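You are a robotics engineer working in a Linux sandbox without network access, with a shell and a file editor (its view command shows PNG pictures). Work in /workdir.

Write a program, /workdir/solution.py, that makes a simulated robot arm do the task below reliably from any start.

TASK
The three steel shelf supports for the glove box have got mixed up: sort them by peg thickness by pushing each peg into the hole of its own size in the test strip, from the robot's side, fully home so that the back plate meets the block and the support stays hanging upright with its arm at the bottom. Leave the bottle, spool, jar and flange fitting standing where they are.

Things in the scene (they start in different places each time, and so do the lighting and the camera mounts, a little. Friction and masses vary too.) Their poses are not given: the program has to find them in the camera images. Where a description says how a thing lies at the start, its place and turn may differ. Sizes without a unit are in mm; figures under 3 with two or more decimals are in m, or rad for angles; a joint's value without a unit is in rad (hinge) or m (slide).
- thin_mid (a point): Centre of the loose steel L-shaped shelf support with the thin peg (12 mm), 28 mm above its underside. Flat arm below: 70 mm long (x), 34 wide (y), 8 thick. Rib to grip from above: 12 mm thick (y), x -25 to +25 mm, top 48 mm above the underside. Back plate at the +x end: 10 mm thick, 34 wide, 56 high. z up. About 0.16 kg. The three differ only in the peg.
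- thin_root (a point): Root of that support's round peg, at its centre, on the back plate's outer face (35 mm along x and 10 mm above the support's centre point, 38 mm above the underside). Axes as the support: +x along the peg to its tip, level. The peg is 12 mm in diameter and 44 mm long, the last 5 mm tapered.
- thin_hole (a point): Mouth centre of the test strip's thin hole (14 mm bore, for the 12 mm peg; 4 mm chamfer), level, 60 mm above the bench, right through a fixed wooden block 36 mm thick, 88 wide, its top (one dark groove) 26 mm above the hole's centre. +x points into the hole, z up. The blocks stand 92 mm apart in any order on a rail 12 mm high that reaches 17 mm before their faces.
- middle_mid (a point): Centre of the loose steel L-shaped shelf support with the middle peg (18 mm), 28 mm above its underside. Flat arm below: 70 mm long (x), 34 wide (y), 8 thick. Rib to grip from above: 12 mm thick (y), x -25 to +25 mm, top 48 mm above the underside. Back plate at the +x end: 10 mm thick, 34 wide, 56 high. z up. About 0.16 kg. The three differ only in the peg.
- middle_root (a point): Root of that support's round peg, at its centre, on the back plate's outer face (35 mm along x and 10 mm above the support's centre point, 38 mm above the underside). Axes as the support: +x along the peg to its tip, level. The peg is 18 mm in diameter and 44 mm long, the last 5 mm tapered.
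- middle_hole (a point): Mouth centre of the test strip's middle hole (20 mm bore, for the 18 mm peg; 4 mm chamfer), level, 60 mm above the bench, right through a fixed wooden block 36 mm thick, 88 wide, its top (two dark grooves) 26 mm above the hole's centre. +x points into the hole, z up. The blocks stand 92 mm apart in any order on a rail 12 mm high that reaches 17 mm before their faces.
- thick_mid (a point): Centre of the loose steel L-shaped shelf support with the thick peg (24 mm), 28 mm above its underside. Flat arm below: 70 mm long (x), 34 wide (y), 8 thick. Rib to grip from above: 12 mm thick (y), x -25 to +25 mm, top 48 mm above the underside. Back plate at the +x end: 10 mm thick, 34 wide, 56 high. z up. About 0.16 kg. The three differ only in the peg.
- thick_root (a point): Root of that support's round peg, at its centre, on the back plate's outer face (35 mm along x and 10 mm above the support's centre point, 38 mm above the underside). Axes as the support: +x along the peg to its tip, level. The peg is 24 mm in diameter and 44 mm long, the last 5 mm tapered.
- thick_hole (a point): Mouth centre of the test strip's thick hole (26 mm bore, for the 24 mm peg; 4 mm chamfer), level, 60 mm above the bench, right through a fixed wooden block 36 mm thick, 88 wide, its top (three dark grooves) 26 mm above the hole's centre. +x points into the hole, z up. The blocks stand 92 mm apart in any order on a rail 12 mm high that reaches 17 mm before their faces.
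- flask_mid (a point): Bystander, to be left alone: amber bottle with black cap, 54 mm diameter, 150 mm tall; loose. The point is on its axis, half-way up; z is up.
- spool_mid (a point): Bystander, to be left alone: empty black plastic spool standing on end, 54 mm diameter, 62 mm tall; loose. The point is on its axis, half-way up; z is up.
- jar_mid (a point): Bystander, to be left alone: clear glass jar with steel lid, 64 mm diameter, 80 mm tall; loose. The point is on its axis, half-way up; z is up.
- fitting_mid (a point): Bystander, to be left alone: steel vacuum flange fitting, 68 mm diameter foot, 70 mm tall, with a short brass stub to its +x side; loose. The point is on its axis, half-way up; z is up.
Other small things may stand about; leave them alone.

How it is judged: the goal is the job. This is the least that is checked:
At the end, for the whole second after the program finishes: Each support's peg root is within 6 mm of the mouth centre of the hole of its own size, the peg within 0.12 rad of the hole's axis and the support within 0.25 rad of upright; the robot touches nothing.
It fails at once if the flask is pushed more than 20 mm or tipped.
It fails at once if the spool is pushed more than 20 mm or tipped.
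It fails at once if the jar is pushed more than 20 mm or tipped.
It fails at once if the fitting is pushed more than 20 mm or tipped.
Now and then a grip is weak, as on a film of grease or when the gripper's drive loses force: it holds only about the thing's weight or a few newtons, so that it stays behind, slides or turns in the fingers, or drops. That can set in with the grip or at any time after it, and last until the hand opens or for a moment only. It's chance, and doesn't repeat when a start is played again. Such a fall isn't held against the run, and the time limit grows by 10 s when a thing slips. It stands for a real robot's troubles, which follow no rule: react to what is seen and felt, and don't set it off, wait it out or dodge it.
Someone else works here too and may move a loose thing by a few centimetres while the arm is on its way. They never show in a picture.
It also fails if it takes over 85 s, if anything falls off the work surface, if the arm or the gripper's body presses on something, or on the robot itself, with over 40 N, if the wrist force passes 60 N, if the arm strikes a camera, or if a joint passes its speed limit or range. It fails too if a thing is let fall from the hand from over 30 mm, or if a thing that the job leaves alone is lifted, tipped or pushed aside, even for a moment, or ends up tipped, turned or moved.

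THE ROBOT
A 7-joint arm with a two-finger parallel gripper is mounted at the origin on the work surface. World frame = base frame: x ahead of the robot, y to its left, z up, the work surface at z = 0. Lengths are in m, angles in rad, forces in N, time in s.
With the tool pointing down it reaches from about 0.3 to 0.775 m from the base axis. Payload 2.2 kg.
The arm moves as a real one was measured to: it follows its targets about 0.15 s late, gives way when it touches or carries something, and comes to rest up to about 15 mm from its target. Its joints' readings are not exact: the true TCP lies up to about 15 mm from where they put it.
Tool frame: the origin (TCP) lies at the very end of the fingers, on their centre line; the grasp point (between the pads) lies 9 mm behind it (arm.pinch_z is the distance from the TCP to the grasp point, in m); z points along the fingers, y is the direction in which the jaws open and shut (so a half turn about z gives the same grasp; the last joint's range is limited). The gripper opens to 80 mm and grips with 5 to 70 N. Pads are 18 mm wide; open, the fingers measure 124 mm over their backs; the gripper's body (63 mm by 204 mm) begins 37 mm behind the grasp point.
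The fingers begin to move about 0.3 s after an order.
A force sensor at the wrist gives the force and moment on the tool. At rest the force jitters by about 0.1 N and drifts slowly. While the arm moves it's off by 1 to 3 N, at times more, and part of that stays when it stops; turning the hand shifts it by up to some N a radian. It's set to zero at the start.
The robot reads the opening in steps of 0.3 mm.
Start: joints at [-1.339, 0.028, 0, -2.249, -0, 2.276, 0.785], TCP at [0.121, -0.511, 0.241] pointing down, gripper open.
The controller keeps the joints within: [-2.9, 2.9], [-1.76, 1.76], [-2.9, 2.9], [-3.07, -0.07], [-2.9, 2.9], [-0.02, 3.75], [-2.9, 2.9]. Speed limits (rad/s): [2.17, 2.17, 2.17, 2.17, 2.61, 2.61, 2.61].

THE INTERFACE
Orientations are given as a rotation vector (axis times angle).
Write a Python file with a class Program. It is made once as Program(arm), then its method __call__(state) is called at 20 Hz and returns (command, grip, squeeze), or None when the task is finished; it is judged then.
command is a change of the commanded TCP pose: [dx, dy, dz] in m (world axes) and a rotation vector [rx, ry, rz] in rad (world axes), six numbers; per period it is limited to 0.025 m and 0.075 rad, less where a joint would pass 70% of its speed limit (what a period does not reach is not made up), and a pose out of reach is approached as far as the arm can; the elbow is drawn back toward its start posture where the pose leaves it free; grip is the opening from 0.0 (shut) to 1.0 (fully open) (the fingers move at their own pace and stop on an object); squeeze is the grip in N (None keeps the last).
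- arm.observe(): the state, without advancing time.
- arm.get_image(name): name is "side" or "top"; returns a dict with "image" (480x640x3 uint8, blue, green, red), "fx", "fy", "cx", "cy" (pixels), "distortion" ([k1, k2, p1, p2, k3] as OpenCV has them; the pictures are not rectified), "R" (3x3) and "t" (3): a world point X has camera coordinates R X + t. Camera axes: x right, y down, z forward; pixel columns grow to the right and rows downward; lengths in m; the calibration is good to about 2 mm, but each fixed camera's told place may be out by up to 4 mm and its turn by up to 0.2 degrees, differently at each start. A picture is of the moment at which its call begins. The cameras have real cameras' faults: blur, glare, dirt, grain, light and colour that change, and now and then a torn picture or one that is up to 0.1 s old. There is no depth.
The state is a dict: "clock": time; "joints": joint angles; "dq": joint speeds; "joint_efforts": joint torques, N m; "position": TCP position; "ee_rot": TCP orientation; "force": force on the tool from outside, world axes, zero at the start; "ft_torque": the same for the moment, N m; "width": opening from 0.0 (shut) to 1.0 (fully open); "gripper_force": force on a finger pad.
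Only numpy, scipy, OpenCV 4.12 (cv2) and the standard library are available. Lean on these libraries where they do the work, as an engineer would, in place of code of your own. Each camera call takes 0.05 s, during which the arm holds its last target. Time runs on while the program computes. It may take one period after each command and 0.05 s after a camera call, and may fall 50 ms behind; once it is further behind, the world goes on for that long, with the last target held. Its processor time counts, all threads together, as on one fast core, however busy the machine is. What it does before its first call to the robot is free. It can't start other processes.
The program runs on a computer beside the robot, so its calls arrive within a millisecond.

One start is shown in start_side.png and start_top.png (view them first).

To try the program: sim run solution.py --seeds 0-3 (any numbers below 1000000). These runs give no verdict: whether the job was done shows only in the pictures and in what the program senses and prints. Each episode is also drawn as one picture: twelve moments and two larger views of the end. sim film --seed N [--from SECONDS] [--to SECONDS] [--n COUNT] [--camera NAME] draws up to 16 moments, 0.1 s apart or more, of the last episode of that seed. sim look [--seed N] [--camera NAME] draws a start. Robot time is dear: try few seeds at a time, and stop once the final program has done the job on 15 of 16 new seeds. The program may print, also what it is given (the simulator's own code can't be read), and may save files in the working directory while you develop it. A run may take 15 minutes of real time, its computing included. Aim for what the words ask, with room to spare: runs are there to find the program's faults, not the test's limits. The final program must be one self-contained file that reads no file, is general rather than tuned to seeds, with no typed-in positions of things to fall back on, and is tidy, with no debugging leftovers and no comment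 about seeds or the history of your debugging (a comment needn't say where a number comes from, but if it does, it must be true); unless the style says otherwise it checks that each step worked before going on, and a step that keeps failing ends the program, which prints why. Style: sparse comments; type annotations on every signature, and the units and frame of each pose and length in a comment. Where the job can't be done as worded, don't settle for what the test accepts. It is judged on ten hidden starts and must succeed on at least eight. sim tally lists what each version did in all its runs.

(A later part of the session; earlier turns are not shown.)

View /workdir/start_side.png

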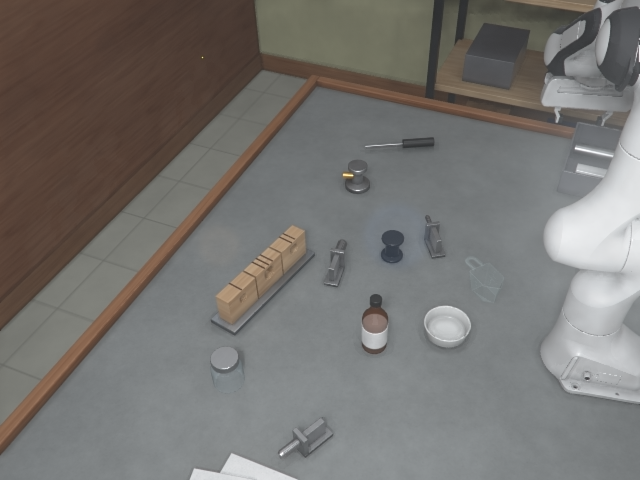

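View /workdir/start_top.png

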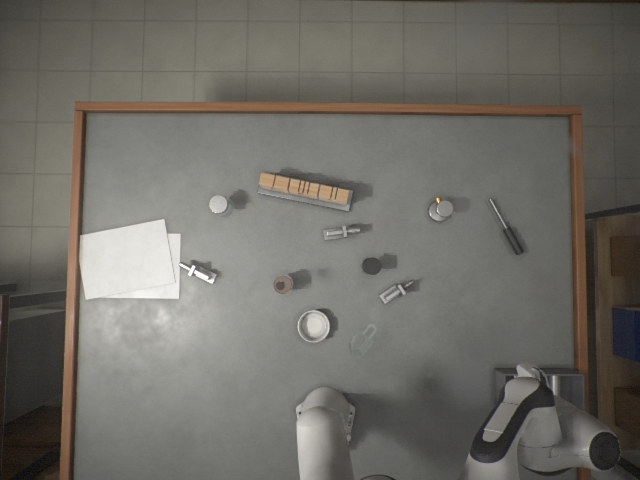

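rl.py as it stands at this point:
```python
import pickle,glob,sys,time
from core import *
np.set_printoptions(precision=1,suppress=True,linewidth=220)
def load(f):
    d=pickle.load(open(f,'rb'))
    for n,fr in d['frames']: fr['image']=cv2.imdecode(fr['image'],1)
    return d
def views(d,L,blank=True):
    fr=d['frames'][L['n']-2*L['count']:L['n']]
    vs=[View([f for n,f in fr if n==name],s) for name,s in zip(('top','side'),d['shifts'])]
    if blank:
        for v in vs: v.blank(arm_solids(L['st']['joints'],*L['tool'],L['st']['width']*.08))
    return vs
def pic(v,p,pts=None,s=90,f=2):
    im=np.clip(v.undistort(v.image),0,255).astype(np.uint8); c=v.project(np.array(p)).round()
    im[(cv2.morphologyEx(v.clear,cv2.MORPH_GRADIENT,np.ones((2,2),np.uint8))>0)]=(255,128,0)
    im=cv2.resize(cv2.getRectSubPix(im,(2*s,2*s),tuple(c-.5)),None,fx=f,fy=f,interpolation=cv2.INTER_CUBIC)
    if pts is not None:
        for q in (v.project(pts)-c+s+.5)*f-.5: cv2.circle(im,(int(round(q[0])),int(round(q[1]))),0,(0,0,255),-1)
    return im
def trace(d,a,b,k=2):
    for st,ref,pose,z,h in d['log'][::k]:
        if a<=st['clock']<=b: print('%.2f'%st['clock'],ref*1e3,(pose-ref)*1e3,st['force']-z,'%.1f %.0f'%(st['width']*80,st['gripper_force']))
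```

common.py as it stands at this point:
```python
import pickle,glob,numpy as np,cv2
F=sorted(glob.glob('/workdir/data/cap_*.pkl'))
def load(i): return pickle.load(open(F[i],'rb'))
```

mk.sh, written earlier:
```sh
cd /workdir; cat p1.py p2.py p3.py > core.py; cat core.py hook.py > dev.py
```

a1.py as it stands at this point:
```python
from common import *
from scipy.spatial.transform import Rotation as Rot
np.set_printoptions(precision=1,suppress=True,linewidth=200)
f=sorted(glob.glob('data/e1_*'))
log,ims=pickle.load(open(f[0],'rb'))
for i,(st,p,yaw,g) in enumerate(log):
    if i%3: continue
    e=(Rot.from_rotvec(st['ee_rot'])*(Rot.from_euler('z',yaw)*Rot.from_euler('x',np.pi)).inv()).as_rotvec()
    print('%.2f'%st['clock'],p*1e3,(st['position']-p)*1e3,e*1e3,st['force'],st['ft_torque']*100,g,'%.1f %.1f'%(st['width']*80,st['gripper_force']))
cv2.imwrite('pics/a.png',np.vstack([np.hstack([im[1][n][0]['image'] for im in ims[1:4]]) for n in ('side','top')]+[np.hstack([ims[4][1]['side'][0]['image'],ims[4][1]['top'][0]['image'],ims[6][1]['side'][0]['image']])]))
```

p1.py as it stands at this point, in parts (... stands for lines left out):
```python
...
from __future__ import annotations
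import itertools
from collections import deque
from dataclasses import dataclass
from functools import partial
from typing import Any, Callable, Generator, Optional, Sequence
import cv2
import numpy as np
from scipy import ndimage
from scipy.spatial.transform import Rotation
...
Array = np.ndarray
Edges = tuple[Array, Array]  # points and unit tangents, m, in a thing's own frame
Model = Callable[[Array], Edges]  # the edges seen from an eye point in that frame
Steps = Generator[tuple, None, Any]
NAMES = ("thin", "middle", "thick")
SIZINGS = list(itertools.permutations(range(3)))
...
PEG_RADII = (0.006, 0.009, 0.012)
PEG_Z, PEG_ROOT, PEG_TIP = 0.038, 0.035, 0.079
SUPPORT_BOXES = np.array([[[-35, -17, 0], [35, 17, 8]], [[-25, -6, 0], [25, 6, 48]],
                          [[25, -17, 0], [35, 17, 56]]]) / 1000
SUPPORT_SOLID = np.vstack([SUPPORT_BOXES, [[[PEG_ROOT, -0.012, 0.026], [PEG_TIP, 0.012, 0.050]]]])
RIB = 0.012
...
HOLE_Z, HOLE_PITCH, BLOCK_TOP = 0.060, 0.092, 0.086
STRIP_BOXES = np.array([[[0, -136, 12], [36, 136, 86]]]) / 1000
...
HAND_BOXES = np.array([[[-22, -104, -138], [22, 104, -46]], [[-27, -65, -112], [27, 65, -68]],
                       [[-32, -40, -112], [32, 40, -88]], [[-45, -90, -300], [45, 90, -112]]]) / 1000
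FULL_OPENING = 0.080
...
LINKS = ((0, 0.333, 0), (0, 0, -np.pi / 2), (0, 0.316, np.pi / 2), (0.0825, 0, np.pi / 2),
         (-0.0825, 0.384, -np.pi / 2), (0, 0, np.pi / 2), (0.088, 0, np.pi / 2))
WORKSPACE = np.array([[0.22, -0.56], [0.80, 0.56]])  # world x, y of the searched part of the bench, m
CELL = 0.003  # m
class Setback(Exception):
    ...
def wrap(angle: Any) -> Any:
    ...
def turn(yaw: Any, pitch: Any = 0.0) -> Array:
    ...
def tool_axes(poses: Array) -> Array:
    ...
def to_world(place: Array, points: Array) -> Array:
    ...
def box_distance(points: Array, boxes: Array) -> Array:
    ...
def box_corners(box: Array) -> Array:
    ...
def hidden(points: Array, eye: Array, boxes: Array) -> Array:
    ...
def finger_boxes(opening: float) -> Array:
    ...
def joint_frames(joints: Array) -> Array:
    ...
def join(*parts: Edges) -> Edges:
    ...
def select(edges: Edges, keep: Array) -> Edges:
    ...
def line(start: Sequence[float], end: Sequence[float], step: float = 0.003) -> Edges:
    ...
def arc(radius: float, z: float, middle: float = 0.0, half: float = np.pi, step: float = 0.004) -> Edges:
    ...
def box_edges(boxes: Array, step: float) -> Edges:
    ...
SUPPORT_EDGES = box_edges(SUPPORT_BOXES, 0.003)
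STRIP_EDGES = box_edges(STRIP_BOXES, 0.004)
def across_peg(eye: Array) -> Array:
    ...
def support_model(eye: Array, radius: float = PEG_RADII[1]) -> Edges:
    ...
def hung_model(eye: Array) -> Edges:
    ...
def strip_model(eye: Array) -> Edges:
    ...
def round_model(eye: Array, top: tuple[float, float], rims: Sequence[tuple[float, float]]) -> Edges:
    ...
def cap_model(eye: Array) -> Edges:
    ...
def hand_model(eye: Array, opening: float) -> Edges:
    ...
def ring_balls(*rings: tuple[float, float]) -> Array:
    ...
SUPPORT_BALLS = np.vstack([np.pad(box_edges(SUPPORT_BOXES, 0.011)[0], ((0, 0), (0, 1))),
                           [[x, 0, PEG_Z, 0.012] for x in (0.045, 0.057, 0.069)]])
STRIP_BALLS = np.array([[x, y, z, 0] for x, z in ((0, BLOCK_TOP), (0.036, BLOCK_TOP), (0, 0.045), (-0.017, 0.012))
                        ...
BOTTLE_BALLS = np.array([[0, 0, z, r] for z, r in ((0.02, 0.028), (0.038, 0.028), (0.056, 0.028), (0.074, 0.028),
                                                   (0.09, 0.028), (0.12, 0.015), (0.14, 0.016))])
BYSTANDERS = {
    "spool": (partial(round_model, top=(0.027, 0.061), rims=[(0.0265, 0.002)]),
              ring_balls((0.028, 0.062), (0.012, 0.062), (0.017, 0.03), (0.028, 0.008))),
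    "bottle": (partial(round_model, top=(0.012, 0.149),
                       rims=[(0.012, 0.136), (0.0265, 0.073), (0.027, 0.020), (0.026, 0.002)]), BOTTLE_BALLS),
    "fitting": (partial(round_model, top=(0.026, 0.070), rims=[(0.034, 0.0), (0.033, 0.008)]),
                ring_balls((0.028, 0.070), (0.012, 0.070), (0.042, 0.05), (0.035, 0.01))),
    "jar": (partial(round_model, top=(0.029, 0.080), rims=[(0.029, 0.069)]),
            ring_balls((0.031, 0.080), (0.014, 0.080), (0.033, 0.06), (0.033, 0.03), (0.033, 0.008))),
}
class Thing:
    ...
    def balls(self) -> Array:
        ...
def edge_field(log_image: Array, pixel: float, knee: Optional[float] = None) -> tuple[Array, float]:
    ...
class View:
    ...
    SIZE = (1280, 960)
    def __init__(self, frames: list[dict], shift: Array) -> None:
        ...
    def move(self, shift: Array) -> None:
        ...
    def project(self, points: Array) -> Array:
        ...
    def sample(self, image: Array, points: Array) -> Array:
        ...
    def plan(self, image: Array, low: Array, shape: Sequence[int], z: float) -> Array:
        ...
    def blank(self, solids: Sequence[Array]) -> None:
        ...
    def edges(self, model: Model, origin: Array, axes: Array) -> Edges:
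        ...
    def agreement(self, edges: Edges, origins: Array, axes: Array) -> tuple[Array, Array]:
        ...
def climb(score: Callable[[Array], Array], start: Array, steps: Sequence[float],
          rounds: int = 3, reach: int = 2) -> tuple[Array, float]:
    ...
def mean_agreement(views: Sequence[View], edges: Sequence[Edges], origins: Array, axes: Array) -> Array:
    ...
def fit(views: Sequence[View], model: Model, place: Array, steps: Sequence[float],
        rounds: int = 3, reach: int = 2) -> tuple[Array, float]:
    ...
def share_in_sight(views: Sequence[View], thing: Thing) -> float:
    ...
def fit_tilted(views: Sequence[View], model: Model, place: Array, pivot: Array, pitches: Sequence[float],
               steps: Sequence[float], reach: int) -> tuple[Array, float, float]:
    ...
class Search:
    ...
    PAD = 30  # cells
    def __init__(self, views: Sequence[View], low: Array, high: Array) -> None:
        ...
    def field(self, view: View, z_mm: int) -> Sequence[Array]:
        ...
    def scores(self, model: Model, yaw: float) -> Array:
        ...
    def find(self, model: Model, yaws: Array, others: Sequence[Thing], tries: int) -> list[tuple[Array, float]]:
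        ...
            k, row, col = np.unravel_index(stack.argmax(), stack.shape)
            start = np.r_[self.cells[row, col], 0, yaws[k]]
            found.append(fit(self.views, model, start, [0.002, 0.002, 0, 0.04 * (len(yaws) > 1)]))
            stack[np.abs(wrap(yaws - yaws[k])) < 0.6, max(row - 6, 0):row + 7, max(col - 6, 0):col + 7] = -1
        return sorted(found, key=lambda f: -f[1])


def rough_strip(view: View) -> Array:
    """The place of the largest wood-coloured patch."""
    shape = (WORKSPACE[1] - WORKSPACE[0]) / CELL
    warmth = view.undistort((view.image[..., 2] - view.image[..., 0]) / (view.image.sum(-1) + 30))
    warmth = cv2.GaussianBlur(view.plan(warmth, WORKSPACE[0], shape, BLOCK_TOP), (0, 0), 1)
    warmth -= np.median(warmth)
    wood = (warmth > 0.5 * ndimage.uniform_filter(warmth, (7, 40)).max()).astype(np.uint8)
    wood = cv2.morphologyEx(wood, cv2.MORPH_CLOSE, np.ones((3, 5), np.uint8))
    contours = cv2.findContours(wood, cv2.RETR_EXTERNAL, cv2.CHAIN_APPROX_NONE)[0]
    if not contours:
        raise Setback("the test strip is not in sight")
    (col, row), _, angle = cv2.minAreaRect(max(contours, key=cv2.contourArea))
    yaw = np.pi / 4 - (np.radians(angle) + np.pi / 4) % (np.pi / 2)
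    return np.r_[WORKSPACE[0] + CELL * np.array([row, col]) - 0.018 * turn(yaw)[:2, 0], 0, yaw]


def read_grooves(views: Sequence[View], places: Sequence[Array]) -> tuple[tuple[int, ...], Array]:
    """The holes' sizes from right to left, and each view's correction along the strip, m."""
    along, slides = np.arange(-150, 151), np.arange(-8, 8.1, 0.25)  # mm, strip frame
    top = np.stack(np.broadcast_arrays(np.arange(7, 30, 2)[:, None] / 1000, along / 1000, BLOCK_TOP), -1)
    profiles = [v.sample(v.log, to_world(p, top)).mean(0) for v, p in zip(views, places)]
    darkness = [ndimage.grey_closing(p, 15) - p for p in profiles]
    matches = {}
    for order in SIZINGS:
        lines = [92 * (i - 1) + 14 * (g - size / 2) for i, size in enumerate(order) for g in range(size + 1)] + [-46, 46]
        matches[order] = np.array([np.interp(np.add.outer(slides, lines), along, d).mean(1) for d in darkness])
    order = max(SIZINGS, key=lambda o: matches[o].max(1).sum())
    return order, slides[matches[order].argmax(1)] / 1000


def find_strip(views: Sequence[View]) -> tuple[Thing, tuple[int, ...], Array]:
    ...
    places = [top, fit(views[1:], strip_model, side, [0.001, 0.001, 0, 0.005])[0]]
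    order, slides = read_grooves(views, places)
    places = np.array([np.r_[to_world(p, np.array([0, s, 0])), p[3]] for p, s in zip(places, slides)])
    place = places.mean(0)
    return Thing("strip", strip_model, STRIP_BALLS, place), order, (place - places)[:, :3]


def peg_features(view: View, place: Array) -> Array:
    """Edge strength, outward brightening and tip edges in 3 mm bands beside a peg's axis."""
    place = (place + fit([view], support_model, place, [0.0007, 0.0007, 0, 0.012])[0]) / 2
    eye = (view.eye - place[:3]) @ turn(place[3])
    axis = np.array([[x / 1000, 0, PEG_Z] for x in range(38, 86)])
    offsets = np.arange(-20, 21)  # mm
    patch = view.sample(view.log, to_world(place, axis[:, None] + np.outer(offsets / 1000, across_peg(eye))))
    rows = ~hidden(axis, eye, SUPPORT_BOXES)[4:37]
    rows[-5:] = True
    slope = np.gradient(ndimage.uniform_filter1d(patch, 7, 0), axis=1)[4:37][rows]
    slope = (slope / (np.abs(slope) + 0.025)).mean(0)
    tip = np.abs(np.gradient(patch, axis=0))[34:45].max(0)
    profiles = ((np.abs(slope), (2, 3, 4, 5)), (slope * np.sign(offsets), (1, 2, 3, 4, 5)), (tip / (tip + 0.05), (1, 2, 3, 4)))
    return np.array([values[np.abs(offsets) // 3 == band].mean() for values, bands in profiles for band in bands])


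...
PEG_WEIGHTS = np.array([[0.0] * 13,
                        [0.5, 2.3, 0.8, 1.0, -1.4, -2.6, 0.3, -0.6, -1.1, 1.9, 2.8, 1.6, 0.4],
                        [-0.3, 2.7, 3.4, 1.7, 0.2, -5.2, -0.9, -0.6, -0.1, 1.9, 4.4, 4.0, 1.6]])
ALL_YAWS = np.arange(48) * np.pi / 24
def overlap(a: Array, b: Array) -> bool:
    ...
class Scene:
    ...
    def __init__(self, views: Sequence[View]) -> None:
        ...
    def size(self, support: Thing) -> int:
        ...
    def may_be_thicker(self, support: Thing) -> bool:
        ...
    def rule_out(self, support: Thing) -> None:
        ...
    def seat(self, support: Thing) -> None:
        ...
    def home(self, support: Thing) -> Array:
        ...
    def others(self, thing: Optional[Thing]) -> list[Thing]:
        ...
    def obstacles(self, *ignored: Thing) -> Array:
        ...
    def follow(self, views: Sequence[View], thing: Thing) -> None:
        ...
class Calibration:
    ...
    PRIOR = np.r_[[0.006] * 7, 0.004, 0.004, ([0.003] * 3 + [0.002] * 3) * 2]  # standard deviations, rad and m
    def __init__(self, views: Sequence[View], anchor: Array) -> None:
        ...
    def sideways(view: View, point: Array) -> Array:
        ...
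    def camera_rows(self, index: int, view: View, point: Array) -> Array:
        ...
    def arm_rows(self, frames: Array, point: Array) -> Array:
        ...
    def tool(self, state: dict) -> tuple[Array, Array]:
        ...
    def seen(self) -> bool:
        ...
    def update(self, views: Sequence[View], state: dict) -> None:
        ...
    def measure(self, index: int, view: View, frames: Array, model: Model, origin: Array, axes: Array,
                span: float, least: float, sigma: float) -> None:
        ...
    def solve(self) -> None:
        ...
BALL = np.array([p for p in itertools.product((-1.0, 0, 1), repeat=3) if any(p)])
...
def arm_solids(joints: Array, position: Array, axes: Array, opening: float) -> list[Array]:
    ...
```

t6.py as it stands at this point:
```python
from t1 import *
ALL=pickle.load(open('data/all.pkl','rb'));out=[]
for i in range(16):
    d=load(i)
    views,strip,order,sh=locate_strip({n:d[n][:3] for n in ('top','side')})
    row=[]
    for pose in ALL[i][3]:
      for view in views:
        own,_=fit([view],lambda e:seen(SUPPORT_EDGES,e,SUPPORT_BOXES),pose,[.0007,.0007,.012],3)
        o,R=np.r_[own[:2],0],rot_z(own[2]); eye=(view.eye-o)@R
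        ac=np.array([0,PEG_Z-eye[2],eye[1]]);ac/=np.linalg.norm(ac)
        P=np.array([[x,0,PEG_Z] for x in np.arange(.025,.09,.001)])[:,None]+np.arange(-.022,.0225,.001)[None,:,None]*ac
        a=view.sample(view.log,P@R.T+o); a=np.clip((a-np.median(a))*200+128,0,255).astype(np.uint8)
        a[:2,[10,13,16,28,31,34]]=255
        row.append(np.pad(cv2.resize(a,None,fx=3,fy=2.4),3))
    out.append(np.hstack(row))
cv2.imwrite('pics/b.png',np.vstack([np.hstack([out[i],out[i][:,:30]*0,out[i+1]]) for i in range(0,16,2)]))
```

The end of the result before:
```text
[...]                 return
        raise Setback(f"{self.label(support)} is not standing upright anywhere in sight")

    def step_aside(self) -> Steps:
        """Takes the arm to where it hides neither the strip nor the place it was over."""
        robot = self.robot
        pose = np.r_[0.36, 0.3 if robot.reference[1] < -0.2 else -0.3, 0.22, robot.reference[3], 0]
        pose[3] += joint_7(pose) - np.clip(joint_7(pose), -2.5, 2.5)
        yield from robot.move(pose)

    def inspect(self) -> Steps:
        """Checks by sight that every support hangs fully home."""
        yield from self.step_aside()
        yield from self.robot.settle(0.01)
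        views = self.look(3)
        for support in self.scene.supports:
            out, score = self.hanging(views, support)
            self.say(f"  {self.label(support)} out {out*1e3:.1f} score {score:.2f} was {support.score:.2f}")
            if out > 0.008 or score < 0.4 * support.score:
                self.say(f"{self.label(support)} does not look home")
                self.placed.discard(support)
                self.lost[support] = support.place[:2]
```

```bash
cd /workdir && sed -n 312,400p p1.py; cat > s1.py <<'E'
from rl import *
d=load('runs/r22060570.pkl'); print(d['shifts']*1e3); print('\n'.join(d['text']))
fr=d['frames'][:6]
cv2.imwrite('pics/a.png',np.vstack([np.hstack([f['image'] for n,f in fr if n==name]) for name in('top','side')]))
vs=[View([f for n,f in fr if n==name],np.zeros(3)) for name in ('top','side')]
r=rough_strip(vs[0]);print(r*1e3)
print(fit(vs[:1], strip_model, r, [0.002, 0.002, 0, 0.01], 4, 4))
E
python3 s1.py
```

View /workdir/pics/a.png

```text
        in_sight = cv2.remap(self.clear, pixels, None, cv2.INTER_NEAREST)
        return field.reshape(len(origins), -1) @ wanted.ravel().astype(np.float32), in_sight.sum(1)


def climb(score: Callable[[Array], Array], start: Array, steps: Sequence[float],
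          rounds: int = 3, reach: int = 2) -> tuple[Array, float]:
    """Maximises a batch score on ever finer grids, the first of them reach steps wide."""
    best, value = np.asarray(start, float), 0.0
    for i in range(rounds):
        offsets = sorted(range(-reach, reach + 1), key=abs) if i == 0 else (0, -1, 1, -2, 2)
        trials = best + np.array(list(itertools.product(*(offsets if s else [0] for s in steps)))) * steps * 0.5 ** i
        values = score(trials)
        best, value = trials[values.argmax()], float(values.max())
    return best, value


def mean_agreement(views: Sequence[View], edges: Sequence[Edges], origins: Array, axes: Array) -> Array:
    """Agreement per model point in sight, discounted where few are."""
    total, count = np.sum([v.agreement(e, origins, axes) for v, e in zip(views, edges)], 0)
    return total / np.maximum(count, 0.3 * sum(len(e[0]) for e in edges))


def fit(views: Sequence[View], model: Model, place: Array, steps: Sequence[float],
        rounds: int = 3, reach: int = 2) -> tuple[Array, float]:
    """Refines a place and gives its score."""
    edges = [v.edges(model, place[:3], turn(place[3])) for v in views]
    return climb(lambda p: mean_agreement(views, edges, p[:, :3], turn(p[:, 3])), place, steps, rounds, reach)


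def share_in_sight(views: Sequence[View], thing: Thing) -> float:
    """The share of a thing's edges that the better placed camera can see."""
    axes = turn(thing.place[3])
    edges = [v.edges(thing.model, thing.place[:3], axes) for v in views]
    return max(v.agreement(e, thing.place[None, :3], axes)[1][0] / len(e[0]) for v, e in zip(views, edges))


def fit_tilted(views: Sequence[View], model: Model, place: Array, pivot: Array, pitches: Sequence[float],
               steps: Sequence[float], reach: int) -> tuple[Array, float, float]:
    """A support's best shift from a place (its own axes, m), its pitch about a pivot in its frame, and the score."""
    level, found = turn(place[3]), []
    for pitch in pitches:
        axes = turn(place[3], pitch)
        origin = to_world(place, pivot) - axes @ pivot
        edges = [v.edges(model, origin, axes) for v in views]
        shift, score = climb(lambda s: mean_agreement(views, edges, origin + s @ level.T, axes), np.zeros(3), steps, 2, reach)
        found.append((shift, pitch, score))
    return max(found, key=lambda f: f[2])


class Search:
    """Scores a model's level edges at every cell of a window of the bench (world x, y from low to high)."""
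    PAD = 30  # cells

    def __init__(self, views: Sequence[View], low: Array, high: Array) -> None:
        self.views, self.low = views, low
        self.centre = np.r_[(low + high) / 2, 0]
        self.shape = tuple(((high - low) / CELL).astype(int))
        self.cells = low + CELL * np.moveaxis(np.indices(self.shape), 0, -1)
        self.fields: dict[tuple[View, int], Sequence[Array]] = {}

    def field(self, view: View, z_mm: int) -> Sequence[Array]:
        if (view, z_mm) not in self.fields:
            log, clear = (view.plan(image, self.low - self.PAD * CELL, np.add(self.shape, 2 * self.PAD), z_mm / 1000)
                          for image in (view.log, view.clear))
            self.fields[view, z_mm] = [layer * clear for layer in cv2.split(edge_field(log, 1.0, view.knee)[0])]
        return self.fields[view, z_mm]

    def scores(self, model: Model, yaw: float) -> Array:
        """Edges along and across the thing count apart, so that a long straight edge scores little."""
        totals, axes = np.zeros((2, *self.shape), np.float32), turn(yaw)
        for view in self.views:
            edges = model((view.eye - self.centre) @ axes)
            for axis, total in enumerate(totals):
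                points, tangents = (a[::2] @ axes.T for a in select(edges, np.abs(edges[1][:, axis]) > 0.71))
                offsets = np.rint(points[:, :2] / CELL).astype(int) + self.PAD
                for (row, col), z, (tx, ty, _) in zip(offsets.tolist(), points[:, 2], tangents.tolist()):
                    window = np.s_[row:row + self.shape[0], col:col + self.shape[1]]
                    for layer, wanted in zip(self.field(view, 2 * round(z * 500)), (tx * tx - ty * ty, -2 * tx * ty)):
                        cv2.scaleAdd(layer[window], wanted / len(points), total, total)
        return totals[0] + totals[1] + 2 * np.minimum(*totals)

    def find(self, model: Model, yaws: Array, others: Sequence[Thing], tries: int) -> list[tuple[Array, float]]:
        """The likeliest places with their scores, best first, away from the other things."""
        taken = np.ones(self.shape, np.uint8)
        for thing in others:
            outline = (np.vstack([thing.balls()[:, :2], thing.place[:2]]) - self.low)[:, ::-1] / CELL
            cv2.fillConvexPoly(taken, cv2.convexHull(np.rint(outline).astype(np.int32)), 0)
        free = cv2.distanceTransform(taken, cv2.DIST_L2, 3) * CELL > 0.018
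        stack = np.array([self.scores(model, yaw) for yaw in yaws]) * free
[[ 5.3  6.9  0. ]
 [-5.3 -6.9  0. ]]
strip [ 546.5   32.4    0.  -186.7] holes (1, 2, 0) margin 0.5 2:[422.5 -78.    0.  725.4] 0:[ 454.5 -381.5    0.  3494.3] 1:[ 394.5  353.5    0.  1912.6]
pick 2 gap 18 grip [ 7. 34.  0.  0.] twist 0.00
something has been moved
  gripped [ 7.3 31.8  6.6  0. ] w 11.4 F 59
  held -0.04 level -0.02 -10.4 best 0.17 [ 0.  0. 15.] 0.10
the thick support: it has shifted in the fingers
  found [ 468.9   49.9    0.  5900.5] 0.33 was 0.31; hung -3.0 0.11
pick 1 gap 25 grip [ 7. 29.  0.  0.] twist 0.00
something has been moved
  gripped [ 6.7 28.4  6.7  0. ] w 11.8 F 59
  held 0.11 level 0.12 2.8 best 0.30 [ 1.5  0.  13.5] 0.00
the middle support: it has shifted in the fingers
  found [ 441.2  -55.4    0.  6081.4] 0.39 was 0.27; hung 33.0 0.07
pick 1 gap 18 grip [ 7. 34.  0.  0.] twist 0.00
something has been moved
  gripped [ 7.7 32.3  2.1  0. ] w 11.4 F 60
  held 0.15 level 0.15 -2.6 best 0.33 [-6.  0. 12.] 0.00
the middle support: it has shifted in the fingers
  found [ 437.3  -52.     0.  6102.3] 0.40 was 0.27; hung 34.0 0.07
pick 1 gap 18 grip [ 7. 34.  0.  0.] twist 0.00
something has been moved
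  gripped [ 7.7 32.4  2.7  0. ] w 11.4 F 60
  held 0.16 level 0.16 -2.6 best 0.39 [-4.5  0.  12. ] 0.00
the middle support: it has shifted in the fingers
  found [ 437.4  -52.     0.  -140. ] 0.37 was 0.27; hung 12.0 0.07
pick 1 gap 18 grip [ 7. 34.  0.  0.] twist 0.00
something has been moved
  gripped [ 7.7 32.3  2.9  0. ] w 11.4 F 60
  held 0.16 level 0.16 -0.8 best 0.35 [-4.5  0.  12. ] 0.00
the middle support: it has shifted in the fingers
  found [ 438.4  -50.9    0.  6112.3] 0.42 was 0.27; hung 34.0 0.05
pick 1 gap 18 grip [ 7. 34.  0.  0.] twist 0.00
something has been moved
  gripped [ 7.7 32.4  2.6  0. ] w 11.4 F 60
  held 0.17 level 0.17 -2.0 best 0.39 [-4.5  0.  10.5] 0.00
the middle support: it has shifted in the fingers
  found [ 437.7  -51.6    0.  6122.3] 0.38 was 0.27; hung 12.0 0.06
giving up: the middle support failed 5 times
[ 537.9   25.4    0.  -179.9]
(array([ 0.5,  0. ,  0. , -0.2]), 0.16705431256975448)
```

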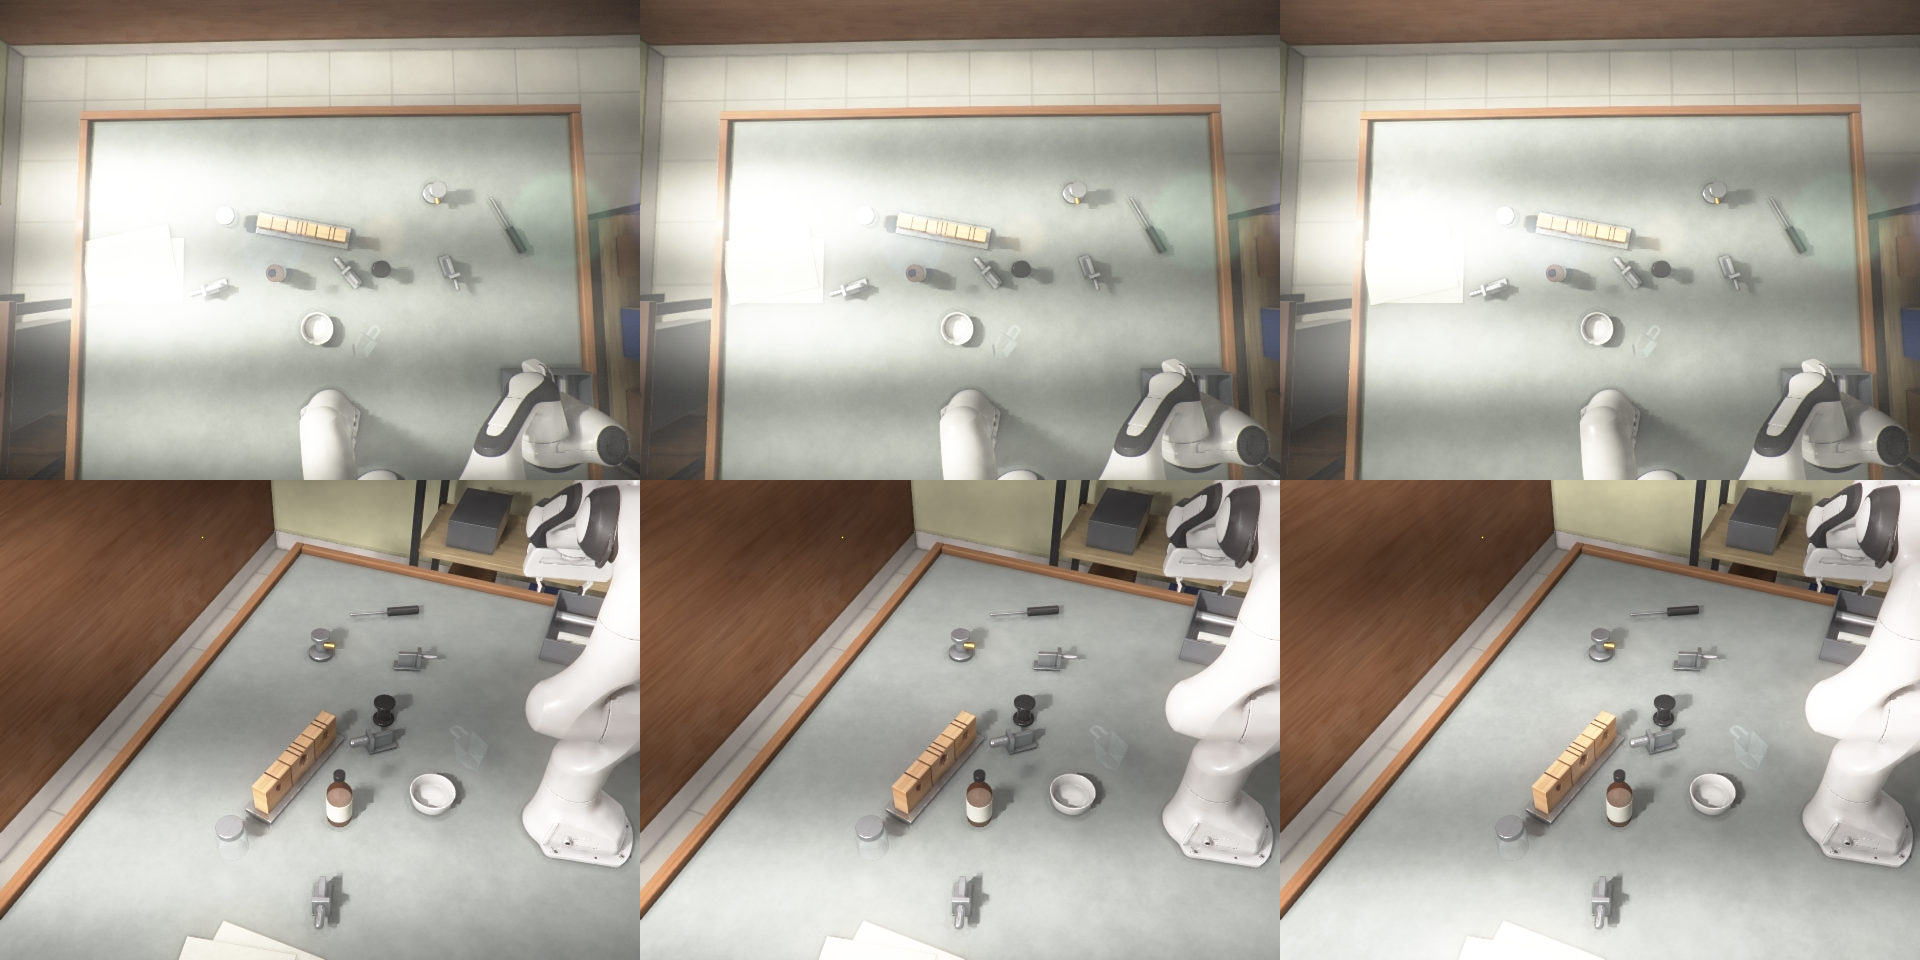

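```bash
cd /workdir && python3 - <<'E'
s=open('p1.py').read()
a=s.index('def read_grooves'); b=s.index('def peg_features')
new='''def read_grooves(views: Sequence[View], places: Array) -> tuple[tuple[int, ...], Array]:
    """The holes' sizes from right to left, and the strip's place in each view, slid along it to match the grooves."""
    along, slides = np.arange(-250, 251), np.arange(-110, 110.1, 0.25)  # mm, strip frame
    top = np.stack(np.broadcast_arrays(np.arange(7, 30, 2)[:, None] / 1000, along / 1000, BLOCK_TOP), -1)
    profiles = [np.median(v.sample(v.log, to_world(p, top)), 0) for v, p in zip(views, places)]
    darkness = [np.sqrt(ndimage.grey_closing(p, 15) - p + 0.02) for p in profiles]
    matches = []
    for order in SIZINGS:
        lines = [92 * (i - 1) + 14 * (g - size / 2) for i, size in enumerate(order) for g in range(size + 1)] + [-46, 46]
        matches.append([np.interp(np.add.outer(slides, lines), along, d).mean(1) for d in darkness])
    agreed = ndimage.maximum_filter1d(np.array(matches), 57).sum(1)
    best, middle = np.unravel_index(agreed.argmax(), agreed.shape)
    slid = slides[(np.array(matches[best]) * (np.abs(slides - slides[middle]) <= 7)).argmax(1)] / 1000
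    return SIZINGS[best], np.array([np.r_[to_world(p, np.array([0, s, 0])), p[3]] for p, s in zip(places, slid)])


def fit_strip(views: Sequence[View], rough: Array) -> tuple[float, tuple[int, ...], Array]:
    """From a rough place, the strip's score, its holes' sizes and its place in each view."""
    place, _ = fit(views, strip_model, rough, [0.003, 0, 0, 0.02], 3, 12)
    _, places = read_grooves(views, np.array([place, place]))
    places = [fit([v], strip_model, p, [0.002, 0, 0, 0.008], 2, 5)[0] for v, p in zip(views, places)]
    places, scores = zip(*(fit([v], strip_model, p, [0.001, 0.001, 0, 0.005]) for v, p in zip(views, places)))
    return sum(scores) / 2, *read_grooves(views, np.array(places))


def find_strip(views: Sequence[View]) -> tuple[Thing, tuple[int, ...], Array]:
    """The strip, its holes' sizes, and the shifts (world, m) that make both cameras agree on it."""
    score, order, places = max((fit_strip(views, rough_strip(v)) for v in views), key=lambda f: f[0])
    place = places.mean(0)
    if score < 0.15 or np.linalg.norm((place - places)[0, :2]) > 0.009:
        raise Setback("the cameras do not agree on the test strip")
    return Thing("strip", strip_model, STRIP_BALLS, place, score), order, (place - places)[:, :3]


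'''
open('p1.py','w').write(s[:a]+new+s[b:])
E
cp core.py core_old.py; sh mk.sh; cat > s2.py <<'E'
from rl import *
import common,core_old
ALL=pickle.load(open('data/all.pkl','rb'))
rng=np.random.default_rng(0)
sets=[]
for i in range(40):
    d=common.load(i); sets.append((i,[d[n][1:4] for n in('top','side')]))
for f in sorted(glob.glob('runs/*.pkl')):
    d=load(f); sets.append((f,[[x for n,x in d['frames'][:6] if n==name] for name in('top','side')]))
for i,fr in sets:
    vs=[View(f,np.zeros(3)) for f in fr]
    t=time.process_time(); th,o,sh=find_strip(vs); t=time.process_time()-t
    t0,o0,s0=core_old.find_strip(vs)
    both=[fit_strip(vs,rough_strip(v)) for v in vs]
    bad=0
    for k in range(6):
        r=np.r_[to_world(th.place,np.array([rng.uniform(-.015,.015),rng.uniform(-.09,.09),0])),th.place[3]+rng.uniform(-.1,.1)]
        sc,oo,pp=fit_strip(vs,r); bad+=np.abs(pp.mean(0)-th.place)[:2].max()>.0015 or oo!=o
    print(i,'%.2f %.2fs'%(th.score,t),(th.place-t0.place)*1e3,o==o0,sh[0,:2]*1e3,(sh-s0)[0,:2]*1e3,['%.2f'%b[0] for b in both],bad)
E
python3 s2.py
```

```text
0 0.36 0.13s [-0.1  0.1  0.  -1. ] True [-4.9  1.6] [-0.1 -0.1] ['0.36', '0.19'] 2
1 0.54 0.12s [-0.1 -0.1  0.   0.5] True [-0.3 -2.8] [ 0.1 -0.1] ['0.54', '0.54'] 0
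2 0.41 0.12s [ 0.1  0.1  0.  -0.4] True [0.5 2.9] [-0.  -0.2] ['0.41', '0.41'] 1
3 0.51 0.12s [-0.  -0.4  0.  -0.6] True [-0.2 -1.2] [-0.1 -0.5] ['0.51', '0.51'] 1
4 0.45 0.12s [0.  0.1 0.  0.8] True [1.  2.7] [-0.   0.1] ['0.45', '0.45'] 0
5 0.39 0.13s [-0.   0.   0.  -0.5] True [-0.3  0.2] [ 0. -0.] ['0.39', '0.19'] 1
6 0.39 0.12s [-0.   0.   0.  -0.1] True [1.4 0.1] [-0.  0.] ['0.39', '0.39'] 1
7 0.43 0.13s [ 0.  -0.   0.  -0.6] True [1.7 1.4] [ 0. -0.] ['0.43', '0.19'] 0
8 0.35 0.12s [-0.   0.   0.   1.1] True [-1.1 -2.5] [0.1 0. ] ['0.35', '0.17'] 3
9 0.42 0.12s [-0.   0.1  0.  -0.1] True [-3.4  5.6] [-0.1  0.1] ['0.42', '0.15'] 2
10 0.40 0.12s [0.  0.3 0.  1.3] True [-2.1  4.2] [-0.1 -0.4] ['0.40', '0.18'] 2
11 0.43 0.12s [-0.4  0.   0.   1.1] True [1.3 0.7] [-0.3  0. ] ['0.43', '0.19'] 1
12 0.36 0.12s [0.3 0.7 0.  0.5] True [3.9 0.2] [-0.2 -0.8] ['0.36', '0.17'] 1
13 0.44 0.12s [-0.2 -0.4  0.   0.3] True [-3.1  0.1] [-0.1 -0.4] ['0.44', '0.12'] 4
14 0.40 0.12s [ 0.1  0.   0.  -0.6] True [ 2.1 -1.7] [0.1 0. ] ['0.40', '0.40'] 2
15 0.49 0.12s [0.1 0.2 0.  1.1] True [-2.2  0.6] [-0.1 -0.2] ['0.49', '0.23'] 0
16 0.46 0.12s [ 0.  -0.3  0.  -0.5] True [-1.1  1.9] [-0.1  0.5] ['0.46', '0.46'] 4
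17 0.41 0.12s [-0.1 -0.   0.  -0.5] True [-2.4  2.5] [ 0.1 -0. ] ['0.41', '0.21'] 4
Traceback (most recent call last):
  File "/workdir/s2.py", line 12, in <module>
    t=time.process_time(); th,o,sh=find_strip(vs); t=time.process_time()-t
                                   ~~~~~~~~~~^^^^
  File "/workdir/core.py", line 456, in find_strip
    raise Setback("the cameras do not agree on the test strip")
core.Setback: the cameras do not agree on the test strip
```

```bash
cd /workdir && python3 - <<'E'
s=open('p1.py').read()
a=s.index('def fit_strip'); b=s.index('def peg_features')
new='''def fit_strip(views: Sequence[View], rough: Array) -> tuple[float, tuple[int, ...], Array]:
    """From a rough place, the strip's score, its holes' sizes and its place in each view."""
    places = np.array([rough, rough])
    for reach in (4, 2):
        _, places = read_grooves(views, places)
        places = np.array([fit([v], strip_model, p, [0.002, 0.001, 0, 0.01], 3, reach)[0] for v, p in zip(views, places)])
    order, places = read_grooves(views, places)
    return min(fit([v], strip_model, p, [0.001, 0, 0, 0], 1)[1] for v, p in zip(views, places)), order, places


def find_strip(views: Sequence[View]) -> tuple[Thing, tuple[int, ...], Array]:
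    """The strip, its holes' sizes, and the shifts (world, m) that make both cameras agree on it."""
    score, order, places = fit_strip(views, rough_strip(views))
    place = places.mean(0)
    if score < 0.15 or np.linalg.norm((place - places)[0, :2]) > 0.009:
        raise Setback("the cameras do not agree on the test strip")
    return Thing("strip", strip_model, STRIP_BALLS, place, score), order, (place - places)[:, :3]


'''
s=s[:a]+new+s[b:]
a=s.index('def rough_strip'); b=s.index('def read_grooves')
new='''def rough_strip(views: Sequence[View]) -> Array:
    """The place where the strip's top, and not its surroundings, is most the colour of wood in all views."""
    shape = (WORKSPACE[1] - WORKSPACE[0]) / CELL
    wood = 0
    for view in views:
        warmth = view.undistort((view.image[..., 2] - view.image[..., 0]) / (view.image.sum(-1) + 30))
        warmth = view.plan(warmth, WORKSPACE[0], shape, BLOCK_TOP)
        warmth -= np.median(warmth)
        wood += np.clip(warmth / (0.6 * ndimage.uniform_filter(warmth, (7, 40)).max()), 0, 1)
    cells = np.moveaxis(np.indices((111, 111)) - 55, 0, -1) * CELL
    found = []
    for yaw in np.arange(-0.6, 0.61, 0.03):
        across, along = np.moveaxis(np.abs(cells @ turn(yaw)[:2, :2]), -1, 0)
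        mask = 1.5 * ((across < 0.018) & (along < 0.136)) - 0.5 * ((across < 0.03) & (along < 0.16))
        _, score, _, (col, row) = cv2.minMaxLoc(cv2.filter2D(wood ** 2, -1, mask / np.maximum(mask, 0).sum(), borderType=0))
        found.append((score, np.r_[WORKSPACE[0] + CELL * np.array([row, col]) - 0.018 * turn(yaw)[:2, 0], 0, yaw]))
    return max(found, key=lambda f: f[0])[1]


'''
s=s[:a]+new+s[b:]
open('p1.py','w').write(s)
E
sh mk.sh; python3 - <<'E'
s=open('/workdir/s2.py').read()
s=s.replace("both=[fit_strip(vs,rough_strip(v)) for v in vs]","ro=rough_strip(vs)").replace("['%.2f'%b[0] for b in both]","(ro-th.place)*1e3").replace("-.015,.015","-.005,.005").replace("-.1,.1","-.03,.03").replace("range(6)","range(4)")
open('/workdir/s2.py','w').write(s)
E
python3 s2.py
```

```text
0 0.33 0.81s [-0.   0.1  0.  -0.7] True [-4.6  1.7] [ 0.2 -0. ] [ -4.3   1.2   0.  -17.5] 0
1 0.53 0.79s [ 0.  -0.2  0.  -0.2] True [-0.4 -2.8] [-0.  -0.1] [-2.8  2.6  0.   1.3] 0
2 0.35 0.79s [ 0.1  0.2  0.  -0.2] True [0.3 3.1] [-0.2 -0. ] [  1.8   2.3   0.  -13.7] 0
3 0.50 0.82s [-0.2 -0.4  0.  -0.1] True [-0.2 -1.1] [-0.1 -0.4] [-2.3 -0.1  0.  -3.8] 0
4 0.42 0.83s [-0.   0.1  0.   1.4] True [1.3 2.8] [0.2 0.2] [ 2.1  1.8  0.  13.7] 0
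5 0.33 0.80s [-0.2 -0.   0.   0.5] True [-0.5  0.2] [-0.1 -0. ] [-8.9  1.7  0.  -1.3] 0
6 0.37 0.85s [-0.1  0.1  0.  -0.2] True [1.2 0.1] [-0.1  0. ] [ 1.9 -0.6  0.  25. ] 0
7 0.40 0.88s [ 0.1 -0.1  0.   0.6] True [1.6 1.4] [-0.1 -0. ] [ 1.7  0.1  0.  16.2] 0
8 0.27 0.79s [-0.1  0.1  0.   1.2] True [-1.3 -2.5] [-0.1  0. ] [-0.2  0.7  0.   2.5] 0
9 0.40 0.79s [ 0.   0.   0.  -0.1] True [-3.3  5.6] [0.  0.1] [-3.4 -0.1  0.   7.5] 0
10 0.38 0.80s [-0.   0.   0.   1.7] True [-1.9  4.7] [0.1 0.1] [ -1.6   2.    0.  -12.5] 0
11 0.39 0.80s [-0.5  0.   0.   0.7] True [1.2 0.6] [-0.3 -0.1] [-0.7 -1.6  0.   8.8] 0
12 0.29 0.80s [0.3 0.8 0.  0.7] True [3.8 0.3] [-0.4 -0.7] [-9.3 -1.9  0.   7.5] 0
13 0.37 0.82s [ 0.  -0.1  0.  -0.4] True [-2.9  0.4] [ 0.1 -0.1] [-2.9 -1.1  0.   5. ] 0
14 0.37 0.81s [0.2 0.1 0.  0.4] True [ 2.2 -1.7] [0.1 0. ] [-0.6  1.   0.   3.8] 0
15 0.47 0.80s [-0.1  0.3  0.   2. ] True [-2.2  0.7] [-0.1 -0.1] [-4.6  1.7  0.  -1.3] 0
16 0.41 0.79s [-0.   0.2  0.  -0.1] True [-1.   1.5] [-0.   0.1] [ 1.5 -2.5  0.  -2.5] 0
17 0.39 0.81s [ 0.  -0.1  0.   0.8] True [-2.3  2.5] [ 0.1 -0. ] [-2.6 -1.3  0.   7.5] 0
18 0.37 0.82s [-0.2 -0.5  0.   3.1] True [ 2.3 -0.1] [0.3 0.3] [ -1.3   0.4   0.  -11.2] 0
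19 0.28 0.81s [-0.  -0.   0.   0.1] True [-5.3 -0.7] [-0.1  0. ] [ -3.2   1.7   0.  -15. ] 0
20 0.42 0.81s [0.1 0.  0.  1.3] True [ 3.  -5.9] [0.1 0. ] [-0.5  5.1  0.  -5. ] 0
21 0.40 0.80s [-0.1  0.   0.  -0.3] True [-4.6  2.5] [-0.1 -0.1] [ -5.6   0.5   0.  -22.5] 0
22 0.37 0.81s [ 0.1  0.1  0.  -0.5] True [3.  1.2] [-0.2  0.2] [-5.7 -0.   0.   2.5] 0
23 0.43 0.82s [0.1 0.  0.  0.6] True [0.9 0. ] [-0.  -0.1] [ 0.6  0.2  0.  -7.5] 0
24 0.31 0.82s [-0.1 -0.4  0.  -0.4] True [-0.9 -0.5] [-0.   0.5] [-0.7 -0.3  0.   5. ] 0
25 0.32 0.81s [-0.2  0.   0.  -0.5] True [-2.9  1.9] [-0.1 -0. ] [-1.8  0.4  0.   2.5] 0
26 0.43 0.80s [-0.   0.   0.   0.6] True [ 3.7 -0.9] [-0.2  0. ] [ -2.3  -0.6   0.  -10. ] 0
27 0.18 0.79s [-7.8  0.2  0.   1.9] True [ 3.4 -1.7] [ 7.7 -0.1] [ -1.9   2.5   0.  -22.5] 3
28 0.22 0.78s [-0.1 -0.1  0.  -0.6] True [ 1.1 -2.2] [0.3 0. ] [0.9 0.2 0.  8.7] 0
29 0.40 0.78s [ 0.3 -0.1  0.  -0. ] True [-3.2  0.7] [ 0.1 -0.1] [ -3.    1.7   0.  -20. ] 0
30 0.42 0.79s [-0.1 -0.1  0.  -0.5] True [-1.4  1.1] [0.  0.1] [ 0.1 -0.1  0.   1.3] 0
31 0.47 0.79s [ 0.  -0.   0.  -0.3] True [-3.6  1.8] [ 0. -0.] [-1.2 -2.1  0.   0. ] 0
32 0.51 0.81s [-0.2  0.   0.   1. ] True [0.5 0. ] [0. 0.] [ -1.   -1.2   0.  -22.5] 0
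33 0.36 0.81s [-0.  -0.5  0.   0.1] True [ 0.7 -0.2] [-0.2 -0.2] [3.8 0.5 0.  7.5] 0
34 0.52 0.79s [-0.1  0.9  0.   0.1] True [-1.8  0.9] [ 0.2 -0. ] [-2.3 -2.1  0.   8.8] 0
35 0.23 0.79s [-0.2  0.1  0.  -0.6] True [-0.5 -0.4] [ 0. -0.] [-2.  -1.6  0.  -5. ] 0
36 0.38 0.80s [ 0.2  0.   0.  -0.8] True [ 2.6 -5.3] [-0.  0.] [ -0.8   3.8   0.  -11.3] 0
37 0.35 0.82s [0.2 0.1 0.  0.1] True [ 3. -0.] [0.1 0.1] [-2.3 -0.5  0.  -5. ] 0
38 0.38 0.80s [-0.1  0.1  0.  -1.3] True [1.1 0.1] [-0.1 -0.6] [  0.3  -0.4   0.  -17.5] 0
39 0.48 0.80s [-0.1  0.1  0.   0.6] True [-0.1 -3.3] [0.1 0.1] [ -3.4   0.6   0.  -12.5] 0
runs/r22049644.pkl 0.39 0.79s [ 0.1 -0.   0.   0.1] True [-3.3  5.6] [-0.1  0.2] [-3.4 -0.1  0.   7.5] 0
runs/r22060570.pkl 0.29 0.81s [10.1 51.6  0.  -0.8] True [3.9 0.4] [-1.4 -6.6] [-6.3 -2.4  0.  37.5] 0
runs/r22078311.pkl 0.39 0.79s [0.1 0.4 0.  1.9] True [-2.   4.3] [-0.  -0.3] [ -1.7   1.6   0.  -12.5] 0
runs/r22080619.pkl 0.25 0.80s [-0.  -0.4  0.   1.2] True [-1.4 -2. ] [-0.1  0.5] [-0.2  1.2  0.   2.5] 0
```

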